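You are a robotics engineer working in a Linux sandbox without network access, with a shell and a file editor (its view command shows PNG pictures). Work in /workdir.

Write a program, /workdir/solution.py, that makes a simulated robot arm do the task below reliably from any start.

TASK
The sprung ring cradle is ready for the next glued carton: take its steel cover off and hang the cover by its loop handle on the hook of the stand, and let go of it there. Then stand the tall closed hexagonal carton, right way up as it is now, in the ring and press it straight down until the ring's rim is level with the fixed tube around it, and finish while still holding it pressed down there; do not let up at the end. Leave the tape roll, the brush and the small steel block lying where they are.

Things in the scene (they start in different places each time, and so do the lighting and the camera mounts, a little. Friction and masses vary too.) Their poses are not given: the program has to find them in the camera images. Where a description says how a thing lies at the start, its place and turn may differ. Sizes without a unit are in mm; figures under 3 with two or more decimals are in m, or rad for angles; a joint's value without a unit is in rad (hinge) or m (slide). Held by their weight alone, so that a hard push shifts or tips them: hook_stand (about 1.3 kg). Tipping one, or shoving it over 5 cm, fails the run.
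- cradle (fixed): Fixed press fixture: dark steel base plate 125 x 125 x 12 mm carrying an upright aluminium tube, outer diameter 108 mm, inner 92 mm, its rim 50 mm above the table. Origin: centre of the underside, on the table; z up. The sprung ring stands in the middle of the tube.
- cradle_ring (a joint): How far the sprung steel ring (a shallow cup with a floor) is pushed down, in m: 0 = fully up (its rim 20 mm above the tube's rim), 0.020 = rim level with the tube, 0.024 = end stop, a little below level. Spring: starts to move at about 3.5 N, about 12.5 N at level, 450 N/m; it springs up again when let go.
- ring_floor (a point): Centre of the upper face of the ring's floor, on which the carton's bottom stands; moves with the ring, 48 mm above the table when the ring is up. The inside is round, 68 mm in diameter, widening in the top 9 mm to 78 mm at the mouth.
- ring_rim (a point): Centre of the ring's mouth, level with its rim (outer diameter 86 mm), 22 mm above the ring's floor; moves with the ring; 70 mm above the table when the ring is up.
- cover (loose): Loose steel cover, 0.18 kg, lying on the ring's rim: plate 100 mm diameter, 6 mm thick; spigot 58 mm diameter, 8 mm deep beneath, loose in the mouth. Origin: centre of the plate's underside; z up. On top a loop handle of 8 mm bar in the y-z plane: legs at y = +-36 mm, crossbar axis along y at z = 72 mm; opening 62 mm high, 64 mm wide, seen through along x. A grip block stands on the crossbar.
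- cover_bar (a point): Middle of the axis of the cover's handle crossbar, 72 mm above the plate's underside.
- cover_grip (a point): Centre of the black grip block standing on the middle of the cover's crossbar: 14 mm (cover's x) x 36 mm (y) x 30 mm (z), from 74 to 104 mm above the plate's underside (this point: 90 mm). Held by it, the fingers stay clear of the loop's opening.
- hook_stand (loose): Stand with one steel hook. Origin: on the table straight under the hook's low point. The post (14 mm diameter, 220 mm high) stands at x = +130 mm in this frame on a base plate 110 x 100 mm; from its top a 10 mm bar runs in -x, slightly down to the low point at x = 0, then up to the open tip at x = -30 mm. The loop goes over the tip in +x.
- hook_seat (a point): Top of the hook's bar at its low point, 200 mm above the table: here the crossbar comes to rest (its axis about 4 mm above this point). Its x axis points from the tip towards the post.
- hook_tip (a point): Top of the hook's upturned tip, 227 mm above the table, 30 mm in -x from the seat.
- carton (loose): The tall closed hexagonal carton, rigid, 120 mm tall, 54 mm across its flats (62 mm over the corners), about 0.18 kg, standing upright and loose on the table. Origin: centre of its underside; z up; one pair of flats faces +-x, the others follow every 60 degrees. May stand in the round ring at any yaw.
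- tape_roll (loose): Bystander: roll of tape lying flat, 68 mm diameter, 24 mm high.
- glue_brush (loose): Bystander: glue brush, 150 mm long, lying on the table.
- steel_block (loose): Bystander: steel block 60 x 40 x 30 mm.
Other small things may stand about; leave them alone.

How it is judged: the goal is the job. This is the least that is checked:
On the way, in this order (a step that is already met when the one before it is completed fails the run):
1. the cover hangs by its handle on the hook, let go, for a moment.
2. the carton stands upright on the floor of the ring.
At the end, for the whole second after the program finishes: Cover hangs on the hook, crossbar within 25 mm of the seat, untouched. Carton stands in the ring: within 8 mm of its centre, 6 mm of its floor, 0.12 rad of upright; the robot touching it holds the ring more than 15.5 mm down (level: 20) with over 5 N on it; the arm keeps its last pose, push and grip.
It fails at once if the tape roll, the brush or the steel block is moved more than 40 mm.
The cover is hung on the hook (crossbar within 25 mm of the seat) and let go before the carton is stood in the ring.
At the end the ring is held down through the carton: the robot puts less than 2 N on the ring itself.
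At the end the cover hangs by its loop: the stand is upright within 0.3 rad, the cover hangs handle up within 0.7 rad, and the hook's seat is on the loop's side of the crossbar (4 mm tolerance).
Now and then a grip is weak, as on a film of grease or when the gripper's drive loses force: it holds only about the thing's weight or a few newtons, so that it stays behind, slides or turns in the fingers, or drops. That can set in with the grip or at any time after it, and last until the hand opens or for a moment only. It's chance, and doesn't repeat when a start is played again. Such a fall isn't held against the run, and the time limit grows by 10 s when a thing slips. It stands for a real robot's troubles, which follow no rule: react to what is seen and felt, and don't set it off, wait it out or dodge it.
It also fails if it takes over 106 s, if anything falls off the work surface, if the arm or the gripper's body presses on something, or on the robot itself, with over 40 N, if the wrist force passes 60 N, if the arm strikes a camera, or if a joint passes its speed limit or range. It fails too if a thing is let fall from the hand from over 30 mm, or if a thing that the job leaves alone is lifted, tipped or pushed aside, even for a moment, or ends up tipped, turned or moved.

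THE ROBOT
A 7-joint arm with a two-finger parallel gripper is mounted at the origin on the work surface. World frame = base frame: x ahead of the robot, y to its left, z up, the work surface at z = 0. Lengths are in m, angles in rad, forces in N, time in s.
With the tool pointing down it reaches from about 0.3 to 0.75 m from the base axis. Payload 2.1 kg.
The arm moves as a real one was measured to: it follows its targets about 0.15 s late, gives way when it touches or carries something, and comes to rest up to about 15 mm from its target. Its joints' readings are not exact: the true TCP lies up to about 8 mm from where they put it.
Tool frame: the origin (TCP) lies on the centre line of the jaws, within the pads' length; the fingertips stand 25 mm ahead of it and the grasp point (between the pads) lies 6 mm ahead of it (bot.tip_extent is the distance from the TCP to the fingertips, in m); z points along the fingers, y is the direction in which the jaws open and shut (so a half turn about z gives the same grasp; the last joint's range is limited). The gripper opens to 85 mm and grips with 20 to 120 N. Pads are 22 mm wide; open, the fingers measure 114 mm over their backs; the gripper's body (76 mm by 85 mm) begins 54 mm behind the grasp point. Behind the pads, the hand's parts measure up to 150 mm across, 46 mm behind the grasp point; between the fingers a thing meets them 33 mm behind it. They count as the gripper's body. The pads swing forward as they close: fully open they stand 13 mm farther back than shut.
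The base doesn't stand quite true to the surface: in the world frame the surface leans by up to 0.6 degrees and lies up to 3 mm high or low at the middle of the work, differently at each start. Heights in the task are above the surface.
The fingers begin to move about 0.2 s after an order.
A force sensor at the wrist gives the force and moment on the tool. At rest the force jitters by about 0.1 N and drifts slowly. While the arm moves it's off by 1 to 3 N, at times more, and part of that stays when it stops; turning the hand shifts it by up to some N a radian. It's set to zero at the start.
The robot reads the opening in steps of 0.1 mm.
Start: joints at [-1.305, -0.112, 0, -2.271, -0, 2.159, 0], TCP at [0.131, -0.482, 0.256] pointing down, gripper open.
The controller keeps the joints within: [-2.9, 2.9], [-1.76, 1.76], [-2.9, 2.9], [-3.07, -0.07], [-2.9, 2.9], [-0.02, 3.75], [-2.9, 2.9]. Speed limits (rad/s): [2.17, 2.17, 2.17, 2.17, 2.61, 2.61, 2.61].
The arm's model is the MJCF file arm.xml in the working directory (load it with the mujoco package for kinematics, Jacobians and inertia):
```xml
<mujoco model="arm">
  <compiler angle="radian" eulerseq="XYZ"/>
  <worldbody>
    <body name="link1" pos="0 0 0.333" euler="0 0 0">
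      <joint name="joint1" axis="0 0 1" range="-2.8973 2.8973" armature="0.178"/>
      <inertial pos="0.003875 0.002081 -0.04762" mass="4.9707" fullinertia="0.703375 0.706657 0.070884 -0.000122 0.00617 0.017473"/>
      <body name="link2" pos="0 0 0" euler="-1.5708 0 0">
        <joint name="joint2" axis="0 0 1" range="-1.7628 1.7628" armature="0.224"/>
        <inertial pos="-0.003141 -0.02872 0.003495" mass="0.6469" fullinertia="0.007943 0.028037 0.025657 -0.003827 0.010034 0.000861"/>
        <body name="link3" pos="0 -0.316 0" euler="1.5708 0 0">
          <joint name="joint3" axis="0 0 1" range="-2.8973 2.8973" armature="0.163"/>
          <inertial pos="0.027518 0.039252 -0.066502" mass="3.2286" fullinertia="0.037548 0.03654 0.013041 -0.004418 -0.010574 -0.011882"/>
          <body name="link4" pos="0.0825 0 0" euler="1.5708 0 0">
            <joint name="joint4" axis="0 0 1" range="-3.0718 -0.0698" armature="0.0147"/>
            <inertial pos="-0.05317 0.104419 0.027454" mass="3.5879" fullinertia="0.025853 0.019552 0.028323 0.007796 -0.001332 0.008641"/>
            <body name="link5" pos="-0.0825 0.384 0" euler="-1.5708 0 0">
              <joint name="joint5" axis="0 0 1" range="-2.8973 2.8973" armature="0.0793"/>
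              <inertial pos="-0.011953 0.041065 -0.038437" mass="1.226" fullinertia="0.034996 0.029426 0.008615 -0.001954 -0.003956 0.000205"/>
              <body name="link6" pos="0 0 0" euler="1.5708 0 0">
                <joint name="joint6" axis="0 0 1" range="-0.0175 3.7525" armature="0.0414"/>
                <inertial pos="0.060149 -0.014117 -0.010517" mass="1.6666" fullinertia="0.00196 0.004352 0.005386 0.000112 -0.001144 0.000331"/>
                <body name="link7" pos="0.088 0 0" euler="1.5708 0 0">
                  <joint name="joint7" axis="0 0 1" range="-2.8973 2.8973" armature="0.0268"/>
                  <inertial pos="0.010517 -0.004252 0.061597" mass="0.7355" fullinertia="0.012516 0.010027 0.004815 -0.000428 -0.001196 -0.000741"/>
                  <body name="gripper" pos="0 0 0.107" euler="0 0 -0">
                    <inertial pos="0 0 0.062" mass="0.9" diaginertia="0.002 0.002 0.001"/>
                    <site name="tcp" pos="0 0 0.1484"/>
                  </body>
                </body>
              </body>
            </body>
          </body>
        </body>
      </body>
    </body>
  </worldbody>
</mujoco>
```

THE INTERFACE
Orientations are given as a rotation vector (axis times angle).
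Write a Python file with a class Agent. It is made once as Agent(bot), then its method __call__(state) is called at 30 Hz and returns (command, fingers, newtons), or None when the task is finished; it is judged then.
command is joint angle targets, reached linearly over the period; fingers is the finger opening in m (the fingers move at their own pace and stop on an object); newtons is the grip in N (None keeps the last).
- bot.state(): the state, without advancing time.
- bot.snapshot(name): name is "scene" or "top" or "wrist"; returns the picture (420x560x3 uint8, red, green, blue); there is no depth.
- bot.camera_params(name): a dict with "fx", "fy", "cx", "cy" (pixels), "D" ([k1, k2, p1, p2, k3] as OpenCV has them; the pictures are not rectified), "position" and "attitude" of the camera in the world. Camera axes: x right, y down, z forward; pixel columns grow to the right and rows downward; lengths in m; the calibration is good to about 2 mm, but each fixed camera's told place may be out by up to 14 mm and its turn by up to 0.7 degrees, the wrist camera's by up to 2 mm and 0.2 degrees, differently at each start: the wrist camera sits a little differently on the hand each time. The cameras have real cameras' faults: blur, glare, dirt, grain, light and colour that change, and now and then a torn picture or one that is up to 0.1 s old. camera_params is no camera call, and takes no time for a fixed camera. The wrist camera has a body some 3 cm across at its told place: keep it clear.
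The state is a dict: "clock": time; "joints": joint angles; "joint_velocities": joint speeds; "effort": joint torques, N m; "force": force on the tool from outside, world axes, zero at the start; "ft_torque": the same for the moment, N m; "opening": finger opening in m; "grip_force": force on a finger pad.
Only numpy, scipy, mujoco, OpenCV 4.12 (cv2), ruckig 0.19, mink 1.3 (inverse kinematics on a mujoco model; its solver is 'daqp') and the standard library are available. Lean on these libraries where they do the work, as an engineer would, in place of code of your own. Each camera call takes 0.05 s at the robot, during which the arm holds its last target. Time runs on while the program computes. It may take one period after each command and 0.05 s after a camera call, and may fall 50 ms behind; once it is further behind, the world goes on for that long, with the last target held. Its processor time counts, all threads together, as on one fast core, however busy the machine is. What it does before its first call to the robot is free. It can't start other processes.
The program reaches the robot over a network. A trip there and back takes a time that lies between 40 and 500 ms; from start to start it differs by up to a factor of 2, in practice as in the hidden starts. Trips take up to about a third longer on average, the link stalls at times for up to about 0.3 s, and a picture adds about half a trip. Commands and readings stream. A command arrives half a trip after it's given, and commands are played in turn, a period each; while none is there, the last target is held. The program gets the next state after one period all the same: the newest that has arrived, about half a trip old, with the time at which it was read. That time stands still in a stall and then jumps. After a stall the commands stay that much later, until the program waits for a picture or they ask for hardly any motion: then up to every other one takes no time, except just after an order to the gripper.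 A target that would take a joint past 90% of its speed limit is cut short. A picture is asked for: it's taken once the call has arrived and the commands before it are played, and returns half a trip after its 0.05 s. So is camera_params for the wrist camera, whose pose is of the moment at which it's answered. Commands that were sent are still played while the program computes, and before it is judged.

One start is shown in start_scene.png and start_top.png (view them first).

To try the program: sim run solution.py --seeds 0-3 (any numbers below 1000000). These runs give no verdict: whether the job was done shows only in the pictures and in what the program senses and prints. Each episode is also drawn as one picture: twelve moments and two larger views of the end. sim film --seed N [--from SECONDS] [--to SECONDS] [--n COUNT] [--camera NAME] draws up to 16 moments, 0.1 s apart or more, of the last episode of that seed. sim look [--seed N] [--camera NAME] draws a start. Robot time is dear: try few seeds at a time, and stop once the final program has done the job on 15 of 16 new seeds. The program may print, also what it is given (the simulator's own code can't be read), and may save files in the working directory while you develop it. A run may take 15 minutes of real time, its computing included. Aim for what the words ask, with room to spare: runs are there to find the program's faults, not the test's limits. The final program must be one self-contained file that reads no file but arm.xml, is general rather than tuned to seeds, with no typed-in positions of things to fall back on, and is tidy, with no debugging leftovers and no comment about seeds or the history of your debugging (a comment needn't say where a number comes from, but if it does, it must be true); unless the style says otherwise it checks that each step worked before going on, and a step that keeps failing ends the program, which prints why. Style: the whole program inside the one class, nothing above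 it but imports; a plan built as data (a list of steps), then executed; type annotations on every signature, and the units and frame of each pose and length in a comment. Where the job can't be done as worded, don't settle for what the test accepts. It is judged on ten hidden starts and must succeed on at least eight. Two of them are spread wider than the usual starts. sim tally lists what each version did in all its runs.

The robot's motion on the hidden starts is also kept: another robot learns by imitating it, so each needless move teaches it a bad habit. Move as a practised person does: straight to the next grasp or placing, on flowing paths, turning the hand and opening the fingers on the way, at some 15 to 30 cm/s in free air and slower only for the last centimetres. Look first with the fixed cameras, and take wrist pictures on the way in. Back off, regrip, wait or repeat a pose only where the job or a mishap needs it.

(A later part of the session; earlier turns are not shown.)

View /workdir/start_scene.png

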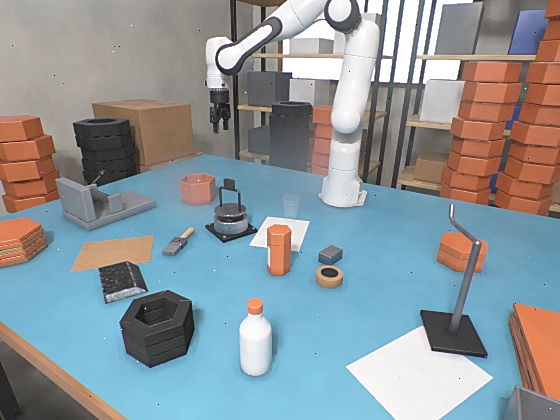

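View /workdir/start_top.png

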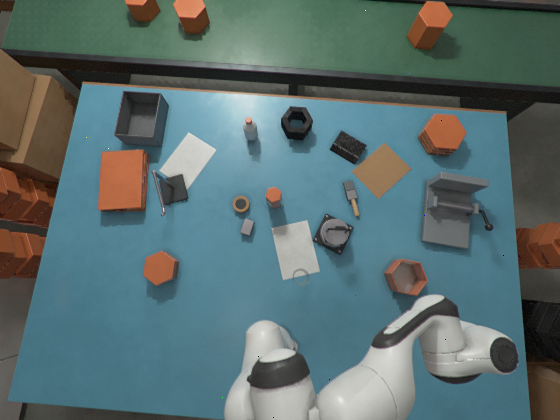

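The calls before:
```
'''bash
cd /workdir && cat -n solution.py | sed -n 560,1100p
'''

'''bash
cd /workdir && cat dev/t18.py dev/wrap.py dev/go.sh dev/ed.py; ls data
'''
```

```text
   560	        stand, shares = self.poses["stand"], np.linspace(0, 1, 41)
   561	        line = (np.linspace(start[:3, 3], end[:3, 3], len(shares)) - stand[:3, 3]) @ stand[:3, :3]
   562	        near = shares[np.hypot(line[:, 0] - np.clip(line[:, 0], -0.02, 0.13), line[:, 1]) < 0.14]
   563	        over = [at(share, self.STAND_TOP + 0.025 + hang) for share in (near[0], near[-1])] if len(near) else []
   564	        low = self.CLUTTER_TOP + hang
   565	        return [at(0.0, max(start[2, 3] + lift, low)), *over, at(1.0, max(end[2, 3] + drop, low)), end]
   566	
   567	    def travel(self, end: np.ndarray, hang: float, lift: float = 0.0, drop: float = 0.0) -> Motion:
   568	        """Goes to the TCP pose `end` along an arch."""
   569	        yield from self.move(*[(pose, self.FAST) for pose in self.arch(self.goal, end, hang, lift, drop)])
   570	
   571	    def move(self, *legs: tuple[np.ndarray, float], until: Optional[Callable[[], bool]] = None) -> Motion:
   572	        """Goes through (TCP pose, speed) legs, each starting while the one before it slows down.
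   573	
   574	        If `until` comes true on the way, the hand stays where it was measured then.
   575	        """
   576	        start = previous = self.goal
   577	        timed, end, overlap = [], 0.0, 0.0
   578	        for target, speed in legs:
   579	            shift = self.offset(previous, target)
   580	            length = max(np.linalg.norm(shift[:3]), np.linalg.norm(shift[3:]) / 4)
   581	            if length < 1e-4:
   582	                continue
   583	            order = ruckig.InputParameter(1)
   584	            order.target_position, order.max_velocity = [1.0], [speed / length]
   585	            order.max_acceleration, order.max_jerk = [0.9 / length], [6.0 / length]
   586	            profile = ruckig.Trajectory(1)
   587	            ruckig.Ruckig(1).calculate(order, profile)
   588	            ramp = min(profile.duration - length / speed, profile.duration / 2)
   589	            begin = end - min(ramp, overlap)
   590	            timed.append((begin, profile, shift))
   591	            previous, end, overlap = target, begin + profile.duration, ramp
   592	        for now in np.arange(self.PERIOD, end + self.PERIOD, self.PERIOD):
   593	            if until is not None and until():
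   594	                self.goal = self.hand.copy()
   595	                return
   596	            self.goal = start
   597	            for begin, profile, shift in timed:
   598	                share = profile.at_time(float(np.clip(now - begin, 0.0, profile.duration)))[0][0]
   599	                self.goal = self.shifted(self.goal, share * shift)
   600	            yield self.command()
   601	
   602	    def hold(self, seconds: float) -> Motion:
   603	        for _ in range(round(seconds / self.PERIOD)):
   604	            yield self.command()
   605	
   606	    def reach(self, arm: mink.Configuration, pose: np.ndarray) -> None:
   607	        """Moves a model of the arm to a nearby TCP pose."""
   608	        self.reach_task.set_target(mink.SE3.from_matrix(pose))
   609	        for _ in range(2):
   610	            step = mink.solve_ik(arm, [self.reach_task, self.elbow_task], 1.0, "daqp", 1e-6, limits=self.limits)
   611	            arm.integrate_inplace(step, 1.0)
   612	
   613	    def command(self) -> np.ndarray:
   614	        """Joint targets that bring the TCP to the goal in spite of friction, load and sag."""
   615	        self.watch_grip()
   616	        before = self.planned.q
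   617	        self.reach(self.planned, self.goal)
   618	        step = self.planned.q - before
   619	        self.planned.update(before + step / max(np.abs(step).max() / (self.JOINT_SPEED * self.PERIOD), 1.0))
   620	        self.drag = np.clip(self.drag + (self.planned.q - before) / 0.004, -1.0, 1.0)
   621	        self.update_trim()
   622	        flange, tcp = np.zeros((6, 7)), np.zeros((6, 7))
   623	        mujoco.mj_jacBody(self.model, self.planned.data, flange[:3], flange[3:], self.model.body("gripper").id)
   624	        mujoco.mj_jacSite(self.model, self.planned.data, tcp[:3], tcp[3:], self.model.site("tcp").id)
   625	        stiffness = np.diag(self.JOINT_SPRING) + flange.T @ (self.FLANGE_SPRING[:, None] * flange)
   626	        torque = self.FRICTION * self.drag + self.SAG - tcp[2] * self.load
   627	        trim = tcp.T @ np.linalg.solve(tcp @ tcp.T + 1e-3 * np.eye(6), self.trim)
   628	        return self.planned.q + np.linalg.solve(stiffness, torque) + trim
   629	
   630	    def update_trim(self) -> None:
   631	        """Learns the loop's lag from fast motion and the remaining pose error from slow, unhindered motion."""
   632	        self.sent.appendleft((self.goal, self.trim))
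   633	        if len(self.sent) < self.sent.maxlen:
   634	            return
   635	        places = np.array([goal[:3, 3] for goal, _ in self.sent])
   636	        misses = np.linalg.norm(places - self.hand[:3, 3], axis=1)
   637	        due = int(np.clip(round(self.lag), 5, 38))
   638	        early, late = self.sent[due + 4][0], self.sent[due - 4][0]
   639	        speed, spin = np.linalg.norm(self.offset(early, late).reshape(2, 3), axis=1) / (8 * self.PERIOD)
   640	        if speed > 0.12:
   641	            self.lag += 0.1 * (misses.argmin() - self.lag)
   642	        elif speed < 0.09 and spin < 0.15 and self.push()[2] < self.load + 7.0:
   643	            nearest = due - 4 + misses[due - 4:due + 5].argmin()
   644	            wanted = self.sent[due][1] + self.offset(self.hand, self.sent[nearest][0])
   645	            bound = np.repeat([0.012, 0.04], 3)
   646	            self.trim = np.clip(self.trim + 0.08 * (wanted - self.trim), -bound, bound)
   647	
   648	    def read(self, state: dict) -> None:
   649	        self.state = state
   650	        self.forces.append(state["force"])
   651	        if len(self.rest_forces) < 9:
   652	            self.rest_forces.append(state["force"])
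   653	        self.measured.update(state["joints"])
   654	        self.hand = self.measured.get_transform_frame_to_world("tcp", "site").as_matrix()
   655	
   656	    def push(self) -> np.ndarray:
   657	        """Force on the tool (world frame) over what it was when at rest for the last wrist picture."""
   658	        return np.median(self.forces, axis=0) - np.median(self.rest_forces, axis=0)
   659	
   660	    # ---------------------------------------------------------------- poses
   661	
   662	    @staticmethod
   663	    def pose(position: Sequence[float], yaw: float = 0.0) -> np.ndarray:
   664	        cos, sin = np.cos(yaw), np.sin(yaw)
   665	        return np.array([[cos, -sin, 0, position[0]], [sin, cos, 0, position[1]], [0, 0, 1, position[2]], [0, 0, 0, 1]])
   666	
   667	    @staticmethod
   668	    def yaw(pose: np.ndarray) -> float:
   669	        return float(np.arctan2(pose[1, 0], pose[0, 0]))
   670	
   671	    @staticmethod
   672	    def bearing(pose: np.ndarray) -> float:
   673	        """Direction in which the pose lies from the robot's base."""
   674	        return float(np.arctan2(pose[1, 3], pose[0, 3]))
   675	
   676	    @staticmethod
   677	    def offset(start: np.ndarray, end: np.ndarray) -> np.ndarray:
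   678	        """Translation and rotation vector, world frame, from one pose to another."""
   679	        return np.r_[end[:3, 3] - start[:3, 3], Rotation.from_matrix(end[:3, :3] @ start[:3, :3].T).as_rotvec()]
   680	
   681	    @staticmethod
   682	    def shifted(pose: np.ndarray, offset: np.ndarray) -> np.ndarray:
   683	        moved = pose.copy()
   684	        moved[:3, 3] += offset[:3]
   685	        moved[:3, :3] = Rotation.from_rotvec(offset[3:]).as_matrix() @ pose[:3, :3]
   686	        return moved
   687	
   688	    def raised(self, pose: np.ndarray, height: float) -> np.ndarray:
   689	        return self.pose([0, 0, height]) @ pose
   690	
   691	    def backed(self, tcp: np.ndarray, distance: float) -> np.ndarray:
   692	        """A TCP pose drawn back along its own z."""
   693	        return tcp @ self.pose([0, 0, -distance])
   694	
   695	    def turned(self, pose: np.ndarray, turn: float) -> list[np.ndarray]:
   696	        """Copies of a pose turned about its own z by up to `turn` either way."""
   697	        return [pose @ self.pose([0, 0, 0], angle) for angle in np.linspace(-turn, turn, 2 * round(turn / 0.08) + 1)]
   698	
   699	    def upright(self, pose: np.ndarray, height: float) -> np.ndarray:
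   700	        """The pose with its tilt taken out, about the point at `height` on its z axis."""
   701	        return self.pose(pose[:3, 3] + height * (pose[:3, 2] - [0, 0, 1]), self.yaw(pose))
   702	
   703	    def camera_pose(self, params: dict) -> np.ndarray:
   704	        return self.shifted(np.eye(4), np.r_[params["position"], params["attitude"]])
   705	
   706	    # ---------------------------------------------------------------- measuring the things
   707	
   708	    def measure_in_hand(self, view: View) -> None:
   709	        """Updates the held thing's pose in the tool frame; it may have slid along or turned between the pads."""
   710	        def guess(slide: float, swing: float) -> np.ndarray:
   711	            return self.hand @ self.shifted(np.eye(4), np.array([0, 0, slide, 0, swing, 0])) @ self.in_hand
   712	
   713	        def merit(fit: tuple[np.ndarray, float]) -> float:
   714	            """The match, less a little for the slip that it takes."""
   715	            slip = self.offset(self.hand, self.holding_at(fit[0]))
   716	            return fit[1] - 3.0 * np.linalg.norm(slip[:3]) - 0.8 * np.linalg.norm(slip[3:])
   717	
   718	        slips = [guess(slide, swing) for slide in np.arange(-0.020, 0.033, 0.004) for swing in np.arange(-0.18, 0.19, 0.06)]
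   719	        seen, score = max((self.best_fit(self.held, guesses, view, self.grid(0.004), self.IN_HAND)
   720	                           for guesses in ([guess(0.0, 0.0)], slips)), key=merit)
   721	        if score < 0.3:
   722	            raise self.Mishap(f"the {self.held} is not seen in the hand")
   723	        self.in_hand = np.linalg.inv(self.hand) @ seen
   724	        view.blinds.append((self.held, seen))
   725	
   726	    def without_highlights(self, view: View) -> View:
   727	        """The view with thin bright streaks taken out, whose edges would pass for those of the hook's bar."""
   728	        dulled = cv2.morphologyEx(view.image, cv2.MORPH_OPEN, cv2.getStructuringElement(cv2.MORPH_ELLIPSE, (7, 7)))
   729	        return SimpleNamespace(**{**vars(view), **self.features(dulled)})
   730	
   731	    def fit_stand(self, view: View) -> None:
   732	        """Measures the stand from the side; one view is unsure of the height, so the cradle's is averaged in."""
   733	        self.measure_in_hand(view)
   734	        guesses = [self.raised(self.poses["stand"], height) for height in (-0.006, 0.0, 0.006)]
   735	        stand = self.locate("stand", guesses, self.without_highlights(view), 0.036, self.ALIGNED)
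   736	        stand = self.upright(stand, self.HOOK_SEAT)
   737	        self.poses["stand"] = self.raised(stand, (self.poses["cradle"] - stand)[2, 3] / 2)
   738	
   739	    def fit_hook(self, view: View) -> None:
   740	        """Measures the hook where it passes through the loop."""
   741	        self.measure_in_hand(view)
   742	        stand = self.poses["stand"]
   743	        guesses = [stand @ self.pose([0, y, 0], turn) for y in (-0.012, 0.0, 0.012) for turn in (-0.06, -0.03, 0.0, 0.03, 0.06)]
   744	        self.poses["stand"] = self.locate("hook", guesses, self.without_highlights(view), 0.006, self.SLIDING, least=0.25)
   745	
   746	    def on_hook(self) -> list[np.ndarray]:
   747	        """Poses in which the cover may hang: the further along the crossbar the hook is, the more it tilts."""
   748	        seat = self.raised(self.poses["stand"], self.HOOK_SEAT + 0.004)
   749	        return [seat @ self.shifted(np.eye(4), np.array([0, 0, 0, roll, 0, turn]))
   750	                @ self.pose([0, -0.054 * np.tan(roll), -self.COVER_BAR])
   751	                for roll in np.arange(-0.5, 0.51, 0.1) for turn in (-0.2, 0.0, 0.2)]
   752	
   753	    def fit_hanging(self, view: View) -> None:
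   754	        view.blinds.append(("hook", self.poses["stand"]))
   755	        self.poses["cover"] = self.locate("cover", self.on_hook(), view, 0.012, self.FREE, least=0.25)
   756	
   757	    def fit_loose(self, name: str, view: View) -> None:
   758	        """Measures a thing that may lie or hang in any way near its last pose."""
   759	        thing = self.poses[name]
   760	        pivot = thing @ self.pose([0, 0, self.COVER_BAR])
   761	        guesses = [pivot @ self.shifted(np.eye(4), np.array([0, 0, 0, x, y, 0])) @ np.linalg.inv(pivot) @ thing
   762	                   for x in (-0.15, 0.0, 0.15) for y in (-0.15, 0.0, 0.15)]
   763	        self.poses[name] = self.locate(name, guesses, view, 0.016, self.FREE, rise=0.008, least=0.22)
   764	
   765	    def sweep(self, name: str, view: View, spot: np.ndarray) -> tuple[np.ndarray, float]:
   766	        """Best pose and match for a thing standing, leaning or lying on the table within 9 cm of (x, y) `spot`."""
   767	        def circle(count: int) -> np.ndarray:
   768	            return np.arange(count) * 2 * np.pi / count
   769	
   770	        if name == "cover":
   771	            lies = [(way / 2, 0.0, 0.0) for way in circle(12)] + [(way, 1.98, 0.0) for way in circle(30)]
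   772	            lies += [(way, 0.4, spin / 2) for way in circle(6) for spin in circle(6)]
   773	        else:
   774	            lies = [(way / 6, 0.0, 0.0) for way in circle(4)] + [(way / 2, np.pi / 2, np.pi / 6) for way in circle(18)]
   775	            lies += [(way, tilt, np.pi / 6) for tilt in (0.5, 1.25) for way in circle(20)]
   776	        cradle = self.poses["cradle"][:3, 3]
   777	        spot, shifts = np.r_[spot, cradle[2]], self.grid(0.09, step=0.005)
   778	        shifts = shifts[np.linalg.norm(spot + shifts - cradle, axis=1) > 0.06]
   779	        return self.best_fit(name, [self.resting(name, spot, *lie) for lie in lies], view, shifts, self.FREE, keep=4)
   780	
   781	    def best_lie(self, name: str, view: View, loose: list[tuple[np.ndarray, float]], radius: float) -> tuple[np.ndarray, float]:
   782	        """The best of the `loose` fits and of those on a fixture, give or take `radius`, with its merit."""
   783	        def rated(pose: np.ndarray, score: float) -> tuple[np.ndarray, float]:
   784	            """Less for a thing that is mostly hidden; and any round thing matches the cover's plate."""
   785	            if name == "cover":
   786	                score = min(score, self.match("handle", pose, view, self.grid(0.0), soft=False)[0] + 0.1)
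   787	            return pose, score * min(len(self.outline(name, pose, view)[0]) / (0.3 * len(self.shapes[name].points)), 1.0)
   788	
   789	        cradle = self.poses["cradle"]
   790	        if name == "cover":
   791	            fixtures = [self.turned(self.raised(cradle, self.RING_RIM), np.pi / 2), self.on_hook()]
< truncated lines 233-306 >
...e (shape, pose) pairs that hide part of it."""
   866	        matrix = np.array([[params["fx"], 0, params["cx"]], [0, params["fy"], params["cy"]], [0, 0, 1]])
   867	        image = cv2.GaussianBlur(cv2.undistort(picture.astype(np.float32), matrix, np.array(params["D"])), (0, 0), 0.8)
   868	        return SimpleNamespace(eye=camera[:3, 3], lens=matrix @ camera[:3, :3].T, blinds=list(blinds),
   869	                               **self.features(image))
   870	
   871	    @staticmethod
   872	    def features(image: np.ndarray) -> dict[str, Any]:
   873	        """An image's slopes, edges and colours."""
   874	        grey = image.mean(axis=2)
   875	        light = cv2.GaussianBlur(grey, (0, 0), 3.0) + 40
   876	        slopes = [cv2.Sobel(image, cv2.CV_32F, dx, 1 - dx, scale=1 / 8) for dx in (1, 0)]
   877	        gx, gy = (slope / light[..., None] for slope in slopes)
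   878	        xx, yy, xy = (gx * gx).sum(axis=2), (gy * gy).sum(axis=2), (gx * gy).sum(axis=2)
   879	        grain = 4 * float(np.median(xx + yy)) + 0.03 ** 2
   880	        # Cosine and sine of twice the edge's direction, fading to zero where there is no clear edge.
   881	        edges = np.dstack([xx - yy, 2 * xy]) / (xx + yy + grain)[..., None]
   882	        table = np.maximum(cv2.blur(grey, (61, 61)), float(np.percentile(grey, 65)))
   883	        colours = {"dark": np.clip(2.5 * (0.95 - grey / table), 0, 1),
   884	                   "grey": np.clip(1 - 6.0 * (1 - image[..., 0] / (grey + 1)), 0, 1),  # as against the blue table
   885	                   "orange": np.clip(2.0 * (image[..., 0] - image[..., 2]) / (grey + 10), 0, 1)}
   886	        return {"image": image, "slopes": slopes, "edges": edges, "soft_edges": cv2.GaussianBlur(edges, (0, 0), 1.0),
   887	                "colours": colours}
   888	
   889	    @staticmethod
   890	    def project(view: View, points: np.ndarray) -> np.ndarray:
   891	        """Pixels of points given in the world frame."""
   892	        rays = (points - view.eye) @ view.lens.T
   893	        return rays[..., :2] / np.maximum(rays[..., 2:], 1e-3)
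   894	
   895	    @staticmethod
   896	    def build_shape(parts: list) -> SimpleNamespace:
   897	        """A MuJoCo model for ray casting and points along all edges, in the shape's frame.
   898	
   899	        A point with a radius lies inside a round part and is moved out to its outline for each view.
   900	        """
   901	        spec, geom = mujoco.MjSpec(), mujoco.mjtGeom
   902	        samples = []  # (point, step along the edge, radius)
   903	
   904	        def add_line(a: np.ndarray, b: np.ndarray, radius: float = 0.0) -> None:
   905	            count = round(np.linalg.norm(b - a) / 0.004)
   906	            samples.extend(np.r_[a + (k + 0.5) / count * (b - a), (b - a) / count, radius] for k in range(count))
   907	
   908	        for index, (kind, low, high, size) in enumerate(parts):
   909	            low, high, size = np.array(low) / 1000, np.array(high) / 1000, np.array(size) / 1000
   910	            angles = np.linspace(0, 2 * np.pi, {"hex": 6, "ball": 16}.get(kind, 48), endpoint=False)
   911	            circle = np.c_[np.cos(angles), np.sin(angles), 0 * angles]
   912	            corners = np.zeros((0, 3))
   913	            if kind == "ball":
   914	                spec.worldbody.add_geom(type=geom.mjGEOM_SPHERE, pos=low, size=[size / 2, 0, 0])
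   915	                samples.extend(np.r_[low, 0.003 * way, size / 2] for way in circle)
   916	            elif kind == "rod":
   917	                spec.worldbody.add_geom(type=geom.mjGEOM_CYLINDER, fromto=np.r_[low, high], size=[size / 2, 0, 0])
   918	                add_line(low, high, size / 2)
   919	                add_line(low, high, -size / 2)
   920	                if size > 0.02:
   921	                    corners = circle * size / 2
   922	            else:
   923	                square = np.array([[1, 1, 0], [-1, 1, 0], [-1, -1, 0], [1, -1, 0]])
   924	                corners = circle * size / np.sqrt(3) if kind == "hex" else square * np.r_[size / 2, 0]
   925	                spec.add_mesh(name=str(index), uservert=np.r_[low + corners, high + corners].ravel())
   926	                spec.worldbody.add_geom(type=geom.mjGEOM_MESH, meshname=str(index))
   927	                for corner in corners:
   928	                    add_line(low + corner, high + corner)
   929	            for a, b in zip(corners, np.roll(corners, 1, axis=0)):
   930	                add_line(low + a, low + b)
   931	                add_line(high + a, high + b)
   932	        model = spec.compile()
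   933	        data = mujoco.MjData(model)
   934	        mujoco.mj_forward(model, data)
   935	        points, steps, radii = np.split(np.array(samples), [3, 6], axis=1)
   936	        return SimpleNamespace(model=model, data=data, points=points, steps=steps, radii=radii)
   937	
   938	    def outline(self, name: str, pose: np.ndarray, view: View) -> tuple[np.ndarray, np.ndarray, np.ndarray]:
   939	        """A shape's visible edge points (world frame), their normals in the picture and their spacing (px)."""
   940	        shape = self.shapes[name]
   941	        points, steps = shape.points @ pose[:3, :3].T + pose[:3, 3], shape.steps @ pose[:3, :3].T
   942	        sideways = np.cross(steps, points - view.eye)
   943	        points = points + 1.01 * shape.radii * sideways / np.linalg.norm(sideways, axis=1, keepdims=True)
   944	        ranges = np.linalg.norm(points - view.eye, axis=1)
   945	        rays = (points - view.eye) / ranges[:, None]
   946	        pixels = self.project(view, points)
   947	        visible = np.all((pixels > 2) & (pixels < np.array(view.image.shape[1::-1]) - 3), axis=1)
   948	        hits, geoms = np.zeros(len(rays)), np.zeros(len(rays), np.int32)
   949	        for other, at in [(name, pose)] + [blind for blind in view.blinds if blind[0] != name]:
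   950	            blind = self.shapes[other]
   951	            mujoco.mj_multiRay(blind.model, blind.data, (view.eye - at[:3, 3]) @ at[:3, :3], (rays @ at[:3, :3]).ravel(),
   952	                               None, 1, -1, geoms, hits, None, len(rays), 10.0)
   953	            visible &= (hits < 0) | (hits > ranges - 0.002)
   954	        along = self.project(view, points[visible] + steps[visible]) - pixels[visible]
   955	        spacing = np.linalg.norm(along, axis=1) + 1e-9
   956	        return points[visible], np.c_[-along[:, 1], along[:, 0]] / spacing[:, None], spacing
   957	
   958	    def match(self, name: str, pose: np.ndarray, view: View, shifts: np.ndarray, count: int = 80,
   959	              soft: bool = True) -> np.ndarray:
   960	        """How well (up to 1) a shape's edges and colour fit the picture, for each world-frame shift of its pose."""
   961	        def sample(image: np.ndarray, points: np.ndarray) -> np.ndarray:
   962	            rays = ((points - view.eye) @ view.lens.T).astype(np.float32)
   963	            u, v, depth = (moves[:, axis, None] + rays[:, axis] for axis in range(3))
   964	            return cv2.remap(image, u / depth, v / depth, cv2.INTER_LINEAR).reshape(len(shifts), -1)
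   965	
   966	        points, normals, spacing = self.outline(name, pose, view)
   967	        if len(points) < 10:
   968	            return np.zeros(len(shifts))
   969	        moves = (shifts @ view.lens.T).astype(np.float32)
   970	        picked = np.searchsorted(np.cumsum(spacing), (np.arange(count) + 0.5) / count * spacing.sum())
   971	        nx, ny = normals[picked].T.astype(np.float32)
   972	        wanted = np.c_[nx * nx - ny * ny, 2 * nx * ny].ravel()
   973	        scores = sample(view.soft_edges if soft else view.edges, points[picked]) @ wanted / count
   974	        if name in self.PAINT:
   975	            colour, spots = self.PAINT[name]
   976	            shown = sample(view.colours[colour], np.array(spots) / 1000 @ pose[:3, :3].T + pose[:3, 3]).mean(axis=1)
   977	            scores -= 0.3 * np.maximum(1 - 1.4 * shown, 0)
   978	        return scores
   979	
   980	    def edge_misses(self, name: str, pose: np.ndarray, view: View, reach: int) -> np.ndarray:
   981	        """A row per edge point: how far off (px) the nearest edge in the picture lies, how far to trust
   982	        that, and the px it moves per m and rad along and about the thing's own axes."""
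   983	        points, normals, spacing = self.outline(name, pose, view)
   984	        if len(points) == 0:
   985	            return np.zeros((0, 8))
   986	        pixels = self.project(view, points)
   987	        across = np.arange(-reach - 1, reach + 1.1, 0.5)
   988	        probes = (pixels[:, None] + across[:, None] * normals[:, None]).astype(np.float32)
   989	        slope = np.linalg.norm(sum(cv2.remap(gradient, probes, None, cv2.INTER_CUBIC) * normals[:, axis, None, None]
   990	                                   for axis, gradient in enumerate(view.slopes)), axis=2)
   991	        clarity = np.linalg.norm(cv2.remap(view.edges, probes[:, 1:-1].copy(), None, cv2.INTER_LINEAR), axis=2)
   992	        left, mid, right = slope[:, :-2], slope[:, 1:-1], slope[:, 2:]
   993	        merit = ((mid >= left) & (mid > right)) * clarity ** 2 * np.exp(-0.5 * (across[1:-1] / reach) ** 2)
   994	        best = np.arange(len(points)), merit.argmax(axis=1)
   995	        bend = np.maximum((2 * mid - left - right)[best], 1e-6)
   996	        misses = across[best[1] + 1] + np.clip(0.25 * (right - left)[best] / bend, -0.25, 0.25)
   997	        depth = (points - view.eye) @ view.lens[2]
   998	        pull = (normals @ view.lens[:2] - (normals * pixels).sum(axis=1)[:, None] * view.lens[2]) / depth[:, None]
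   999	        twist = np.cross(points - pose[:3, 3], pull)
  1000	        return np.c_[misses, merit[best] * np.minimum(spacing, 5) / 6, pull @ pose[:3, :3], twist @ pose[:3, :3]]
  1001	
  1002	    def refine(self, name: str, pose: np.ndarray, view: View, sigma: Sequence[float]) -> tuple[np.ndarray, float]:
  1003	        """Moves a nearly right pose until its edges lie on the picture's; also returns the match."""
  1004	        prior, moved = np.array(sigma) ** -2.0, np.zeros(6)
  1005	        for reach in (3, 3, 2, 2, 2):  # px
  1006	            rows = self.edge_misses(name, pose, view, reach)
  1007	            misses, trust, jacobian = rows[:, 0], rows[:, 1], rows[:, 2:]
  1008	            step = np.zeros(6)
  1009	            for _ in range(4):
  1010	                weights = trust / (1 + ((misses - jacobian @ step) / (0.35 * reach)) ** 2)
  1011	                step = np.linalg.solve(jacobian.T @ (weights[:, None] * jacobian) + np.diag(prior),
  1012	                                       jacobian.T @ (weights * misses) - prior * moved)
  1013	            pose, moved = pose @ self.shifted(np.eye(4), step), moved + step
  1014	        return pose, float(self.match(name, pose, view, self.grid(0.0), 200, soft=False)[0])
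  1015	
  1016	    @staticmethod
  1017	    def grid(radius: float, rise: float = 0.0, step: float = 0.002) -> np.ndarray:
  1018	        """Shifts (world frame) of up to `radius` sideways and `rise` in height."""
  1019	        span = np.arange(-round(radius / step), round(radius / step) + 1) * step
  1020	        return np.stack(np.meshgrid(span, span, np.arange(-rise, rise + 1e-6, 0.004)), axis=-1).reshape(-1, 3)
  1021	
  1022	    def best_fit(self, name: str, guesses: Sequence[np.ndarray], view: View, shifts: np.ndarray,
  1023	                 sigma: Sequence[float], keep: int = 3) -> tuple[np.ndarray, float]:
  1024	        """Tries every guessed pose at every shift, refines the `keep` best and returns the best with its match."""
  1025	        tries = []
  1026	        for guess in guesses:
  1027	            scores = self.match(name, guess, view, shifts)
  1028	            tries.append((scores.max(), self.pose(shifts[scores.argmax()]) @ guess))
  1029	        tries.sort(key=lambda found: -found[0])
  1030	        return max((self.refine(name, pose, view, sigma) for _, pose in tries[:keep]), key=lambda found: found[1])
  1031	
  1032	    def locate(self, name: str, guesses: Sequence[np.ndarray], view: View, radius: float, sigma: Sequence[float],
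  1033	               rise: float = 0.0, least: float = 0.35) -> np.ndarray:
  1034	        """Pose of a thing within `radius` sideways and `rise` in height of a guess, if it matches by `least`."""
  1035	        pose, score = self.best_fit(name, guesses, view, self.grid(radius, rise), sigma)
  1036	        if score < least:
  1037	            raise self.Mishap(f"the {name} is not seen where it should be")
  1038	        return pose
  1039	
  1040	    def search_table(self, name: str, views: list[View], yaws: np.ndarray, centre: float = 0.0) -> np.ndarray:
  1041	        """Pose of the best match anywhere in reach; `centre` is the x in the shape's frame to turn it about."""
  1042	        xs, ys = np.arange(0.2, 0.85, 0.007), np.arange(-0.65, 0.65, 0.007)
  1043	        grid = np.stack(np.meshgrid(xs, ys, [0.0], indexing="ij"), axis=-1)[:, :, 0]
  1044	        scores = np.zeros((len(views), len(yaws), len(xs), len(ys)), np.float32)
  1045	        for rows in np.array_split(np.arange(len(xs)), 2):
  1046	            for columns in np.array_split(np.arange(len(ys)), 5):
  1047	                tile = np.ix_(rows, columns)
  1048	                places = grid[tile].reshape(-1, 3)
  1049	                middle = places.mean(axis=0)
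  1050	                for k, yaw in enumerate(yaws):
  1051	                    pose = self.pose(middle, yaw) @ self.pose([-centre, 0, 0])
  1052	                    for c, view in enumerate(views):
  1053	                        scores[c, k][tile] = self.match(name, pose, view, places - middle, 70).reshape(len(rows), -1)
  1054	        # The two cameras' told poses are off by some centimetres, so their peaks need not coincide.
  1055	        total = scores[0] + ndimage.maximum_filter(scores[1], (3, 15, 15), mode="wrap")
  1056	        found = []
  1057	        for _ in range(6):
  1058	            k, i, j = np.unravel_index(total.argmax(), total.shape)
  1059	            total[max(k - 3, 0):k + 4, max(i - 5, 0):i + 6, max(j - 5, 0):j + 6] = -1
  1060	            pose = self.pose(grid[i, j], yaws[k]) @ self.pose([-centre, 0, 0])
  1061	            first, first_score = self.refine(name, pose, views[0], (0.01, 0.01, 0.002, 1e-4, 1e-4, 0.2))
  1062	            second, second_score = self.best_fit(name, [first], views[1], self.grid(0.054, step=0.003), self.ON_TABLE)
  1063	            mean = self.shifted(first, self.offset(first, second) / 2)
  1064	            found.append((first_score + second_score, self.pose([*mean[:2, 3], 0.0], self.yaw(mean))))
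  1065	        score, pose = max(found, key=lambda candidate: candidate[0])
  1066	        if score < 0.9:
  1067	            raise self.Mishap(f"the fixed cameras do not show the {name}")
  1068	        return pose
```

```text
import sys;sys.path.insert(0,'dev');sys.path.insert(0,'.')
from show import *
from types import SimpleNamespace as NS
np.set_printoptions(precision=1,suppress=True,linewidth=200,sign='+')
ims=[]
for f in sorted(glob.glob('data/run_[d-z]*')):
    L,P,F=pickle.load(open(f,'rb'))
    for i,name in sorted({x[:2] for x in F}):
        if name!='hook': continue
        A.hand,A.held,A.in_hand=P[i][5:8];A.poses=dict(P[i][8]);v=A.make_view(*P[i][:4]);A.measure_in_hand(v);st=A.poses['stand'];d=A.without_highlights(v)
        m=NS(**vars(v));m.edges=(v.edges+d.edges)/2;m.soft_edges=(v.soft_edges+d.soft_edges)/2;m.slopes=[(a+b)/2 for a,b in zip(v.slopes,d.slopes)];out=f[9:16]+' #%2d'%i
        for w in (v,d,m):
            r=[]
            for y in np.arange(-.018,.019,.006):
                p,s=A.best_fit('hook',[st@A.pose([0,y,0],t) for t in (-.06,-.03,0,.03,.06)],w,A.grid(.004),A.SLIDING,2);r.append((s,(np.linalg.inv(st)@p)[:2,3]*1e3,p))
            r.sort(key=lambda x:-x[0]);o=[x for x in r if abs(x[1][1]-r[0][1][1])>3.5]
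            out+=' | %.2f %s next %.2f'%(r[0][0],r[0][1],o[0][0] if o else 0)
        print(out);ims.append(overlay(P[i],[('hook',r[0][2],0)],3,(240,160,320,330)))
ims+=[ims[0]*0]*(-len(ims)%8)
cv2.imwrite('pics/z.png',np.vstack([np.hstack(ims[i:i+8]) for i in range(0,len(ims),8)])[...,::-1])


import pickle, os, time
np.set_printoptions(precision=1,suppress=True,linewidth=160)
_Base=Agent
class Agent(_Base):
    def __init__(self,bot):
        self.L=[];self.P=[];self.F=[];self.quiet=False
        super().__init__(bot)
    def __call__(self,s):
        try:
            r=super().__call__(s)
        except Exception:
            self.dump();raise
        if r is None:
            print('  end: push',self.push(),'depth %.1f'%(1e3*(self.poses['cradle'][2,3]+.048-(self.hand@self.in_hand)[2,3])),'lag %.0f'%self.lag,'grip %.0f'%s['grip_force']);self.dump()
        else:
            self.L.append(dict(s=s,cmd=r[0],f=r[1],goal=self.goal.copy(),hand=self.hand.copy(),trim=self.trim.copy(),lag=self.lag,held=self.held))
            if s['clock']>100 and len(self.L)%60==0: self.dump()
        return r
    def dump(self):
        c=self.P[0][2][:2,3];name='data/run_%s_%04d_%04d.pkl'%(TAG,c[0]*1e4,abs(c[1])*1e4)
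        pickle.dump((self.L,self.P,self.F),open(name,'wb'));print(name)
    def make_view(self,picture,params,camera,blinds):
        self.P.append((picture,params,camera,blinds,self.state['clock'],self.hand.copy(),self.held,self.in_hand.copy(),{k:v.copy() for k,v in self.poses.items()}))
        return super().make_view(picture,params,camera,blinds)
    def search_table(self,*a,**k):
        self.quiet=True
        try: return super().search_table(*a,**k)
        finally: self.quiet=False
    def best_fit(self,name,guesses,view,*a,**k):
        p,sc=super().best_fit(name,guesses,view,*a,**k)
        if not self.quiet:
            g=guesses[len(guesses)//2] if name!=self.held else self.hand@self.in_hand
            self.F.append((len(self.P)-1,name,p,sc,guesses,a,k))
            print('  %.1f #%d'%(self.state['clock'],len(self.P)-1),name,'%.2f'%sc,np.round(self.offset(g,p)*1e3).astype(int),'z %.1f tilt %.2f'%(p[2,3]*1e3,np.arccos(min(p[2,2],1))))
        return p,sc
    def release(self):
        if self.held=='cover': print('  release: bar',self.crossbar(self.hand@self.in_hand)*1e3,'stand z %.1f'%(self.poses['stand'][2,3]*1e3),'push',self.push())
        yield from super().release()
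    def fit_hook(self,*a):
        super().fit_hook(*a);print('  stand z %.1f'%(self.poses['stand'][2,3]*1e3))
    def hangs(self,c):
        print('  hangs?',self.crossbar(c)*1e3);return super().hangs(c)
    def plan_pick(self,name):
        r=super().plan_pick(name);h=r[0]@self.grasp(name,r[1],r[2]);print("  pick: turn %.2f lean %.2f hand tilt %.2f yaw %.2f"%(r[1],r[2],np.arccos(min(1,-h[2,2])),self.yaw(h)),None if r[3] is None else r[3][:3,2:].T.ravel()*100);return r
    def search_fallen(self,name,v):
        self.quiet=True
        try: super().search_fallen(name,v)
        finally: self.quiet=False
        p=self.poses[name];sc=self.match(name,p,v,self.grid(0.),200,False)[0];self.F.append((len(self.P)-1,name,p,sc));print('  #%d found'%(len(self.P)-1),name,'%.2f'%sc,p[:3,3]*1e3,'tilt %.2f'%np.arccos(min(1,p[2,2])))
    def sweep(self,name,v,spot):
        q=self.quiet;self.quiet=True
        try: r=super().sweep(name,v,spot)
        finally: self.quiet=q
        self.S=getattr(self,'S',[])+[r];return r
    def spot_fallen(self,name):
        self.S=[];super().spot_fallen(name);S=sorted(self.S,key=lambda r:-r[1]);self.F.append((len(self.P)-1,name,*S[0]))
        print('  #%d scene:'%(len(self.P)-1),*['%.2f %s t%.1f |'%(s,(p[:2,3]*1e3).round(),np.arccos(min(1,p[2,2]))) for p,s in S[:4]])
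#!/bin/bash
# usage: go.sh tag seeds [extra]
cd /workdir; (cat solution.py; echo "TAG='$1'"; cat dev/wrap.py; [ -n "$3" ] && cat $3) > dev/logged.py; sim run dev/logged.py --seeds $2
s=open('solution.py').read()
def rep(a,b):
    global s
    assert s.count(a)>=1,a
    s=s.replace(a,b)
def between(a,b,new):
    global s
    i=s.index(a);j=s.index(b,i);s=s[:i]+new+s[j:]
def save(): open('solution.py','w').write(s)
det.pkl
ex_3286.pkl
ex_3287.pkl
probe_0_990.pkl
probe_1_992.pkl
probe_2_1706.pkl
probe_3_1707.pkl
probe_4_1705.pkl
probe_5_1703.pkl
probe_6_2708.pkl
probe_7_2711.pkl
run_a_2485_0088.pkl
run_a_2655_0124.pkl
run_b_2485_0088.pkl
run_b_2541_0123.pkl
run_b_2556_0012.pkl
run_b_2655_0124.pkl
run_c_2481_0038.pkl
run_c_2485_0088.pkl
run_c_2541_0123.pkl
run_c_2556_0012.pkl
run_d_2485_0088.pkl
run_d_2522_0065.pkl
run_d_2556_0012.pkl
run_d_2847_0088.pkl
run_iA_2655_0124.pkl
run_iA_2783_0112.pkl
run_iB_2541_0123.pkl
run_iC_2485_0088.pkl
run_iD_2267_0157.pkl
```

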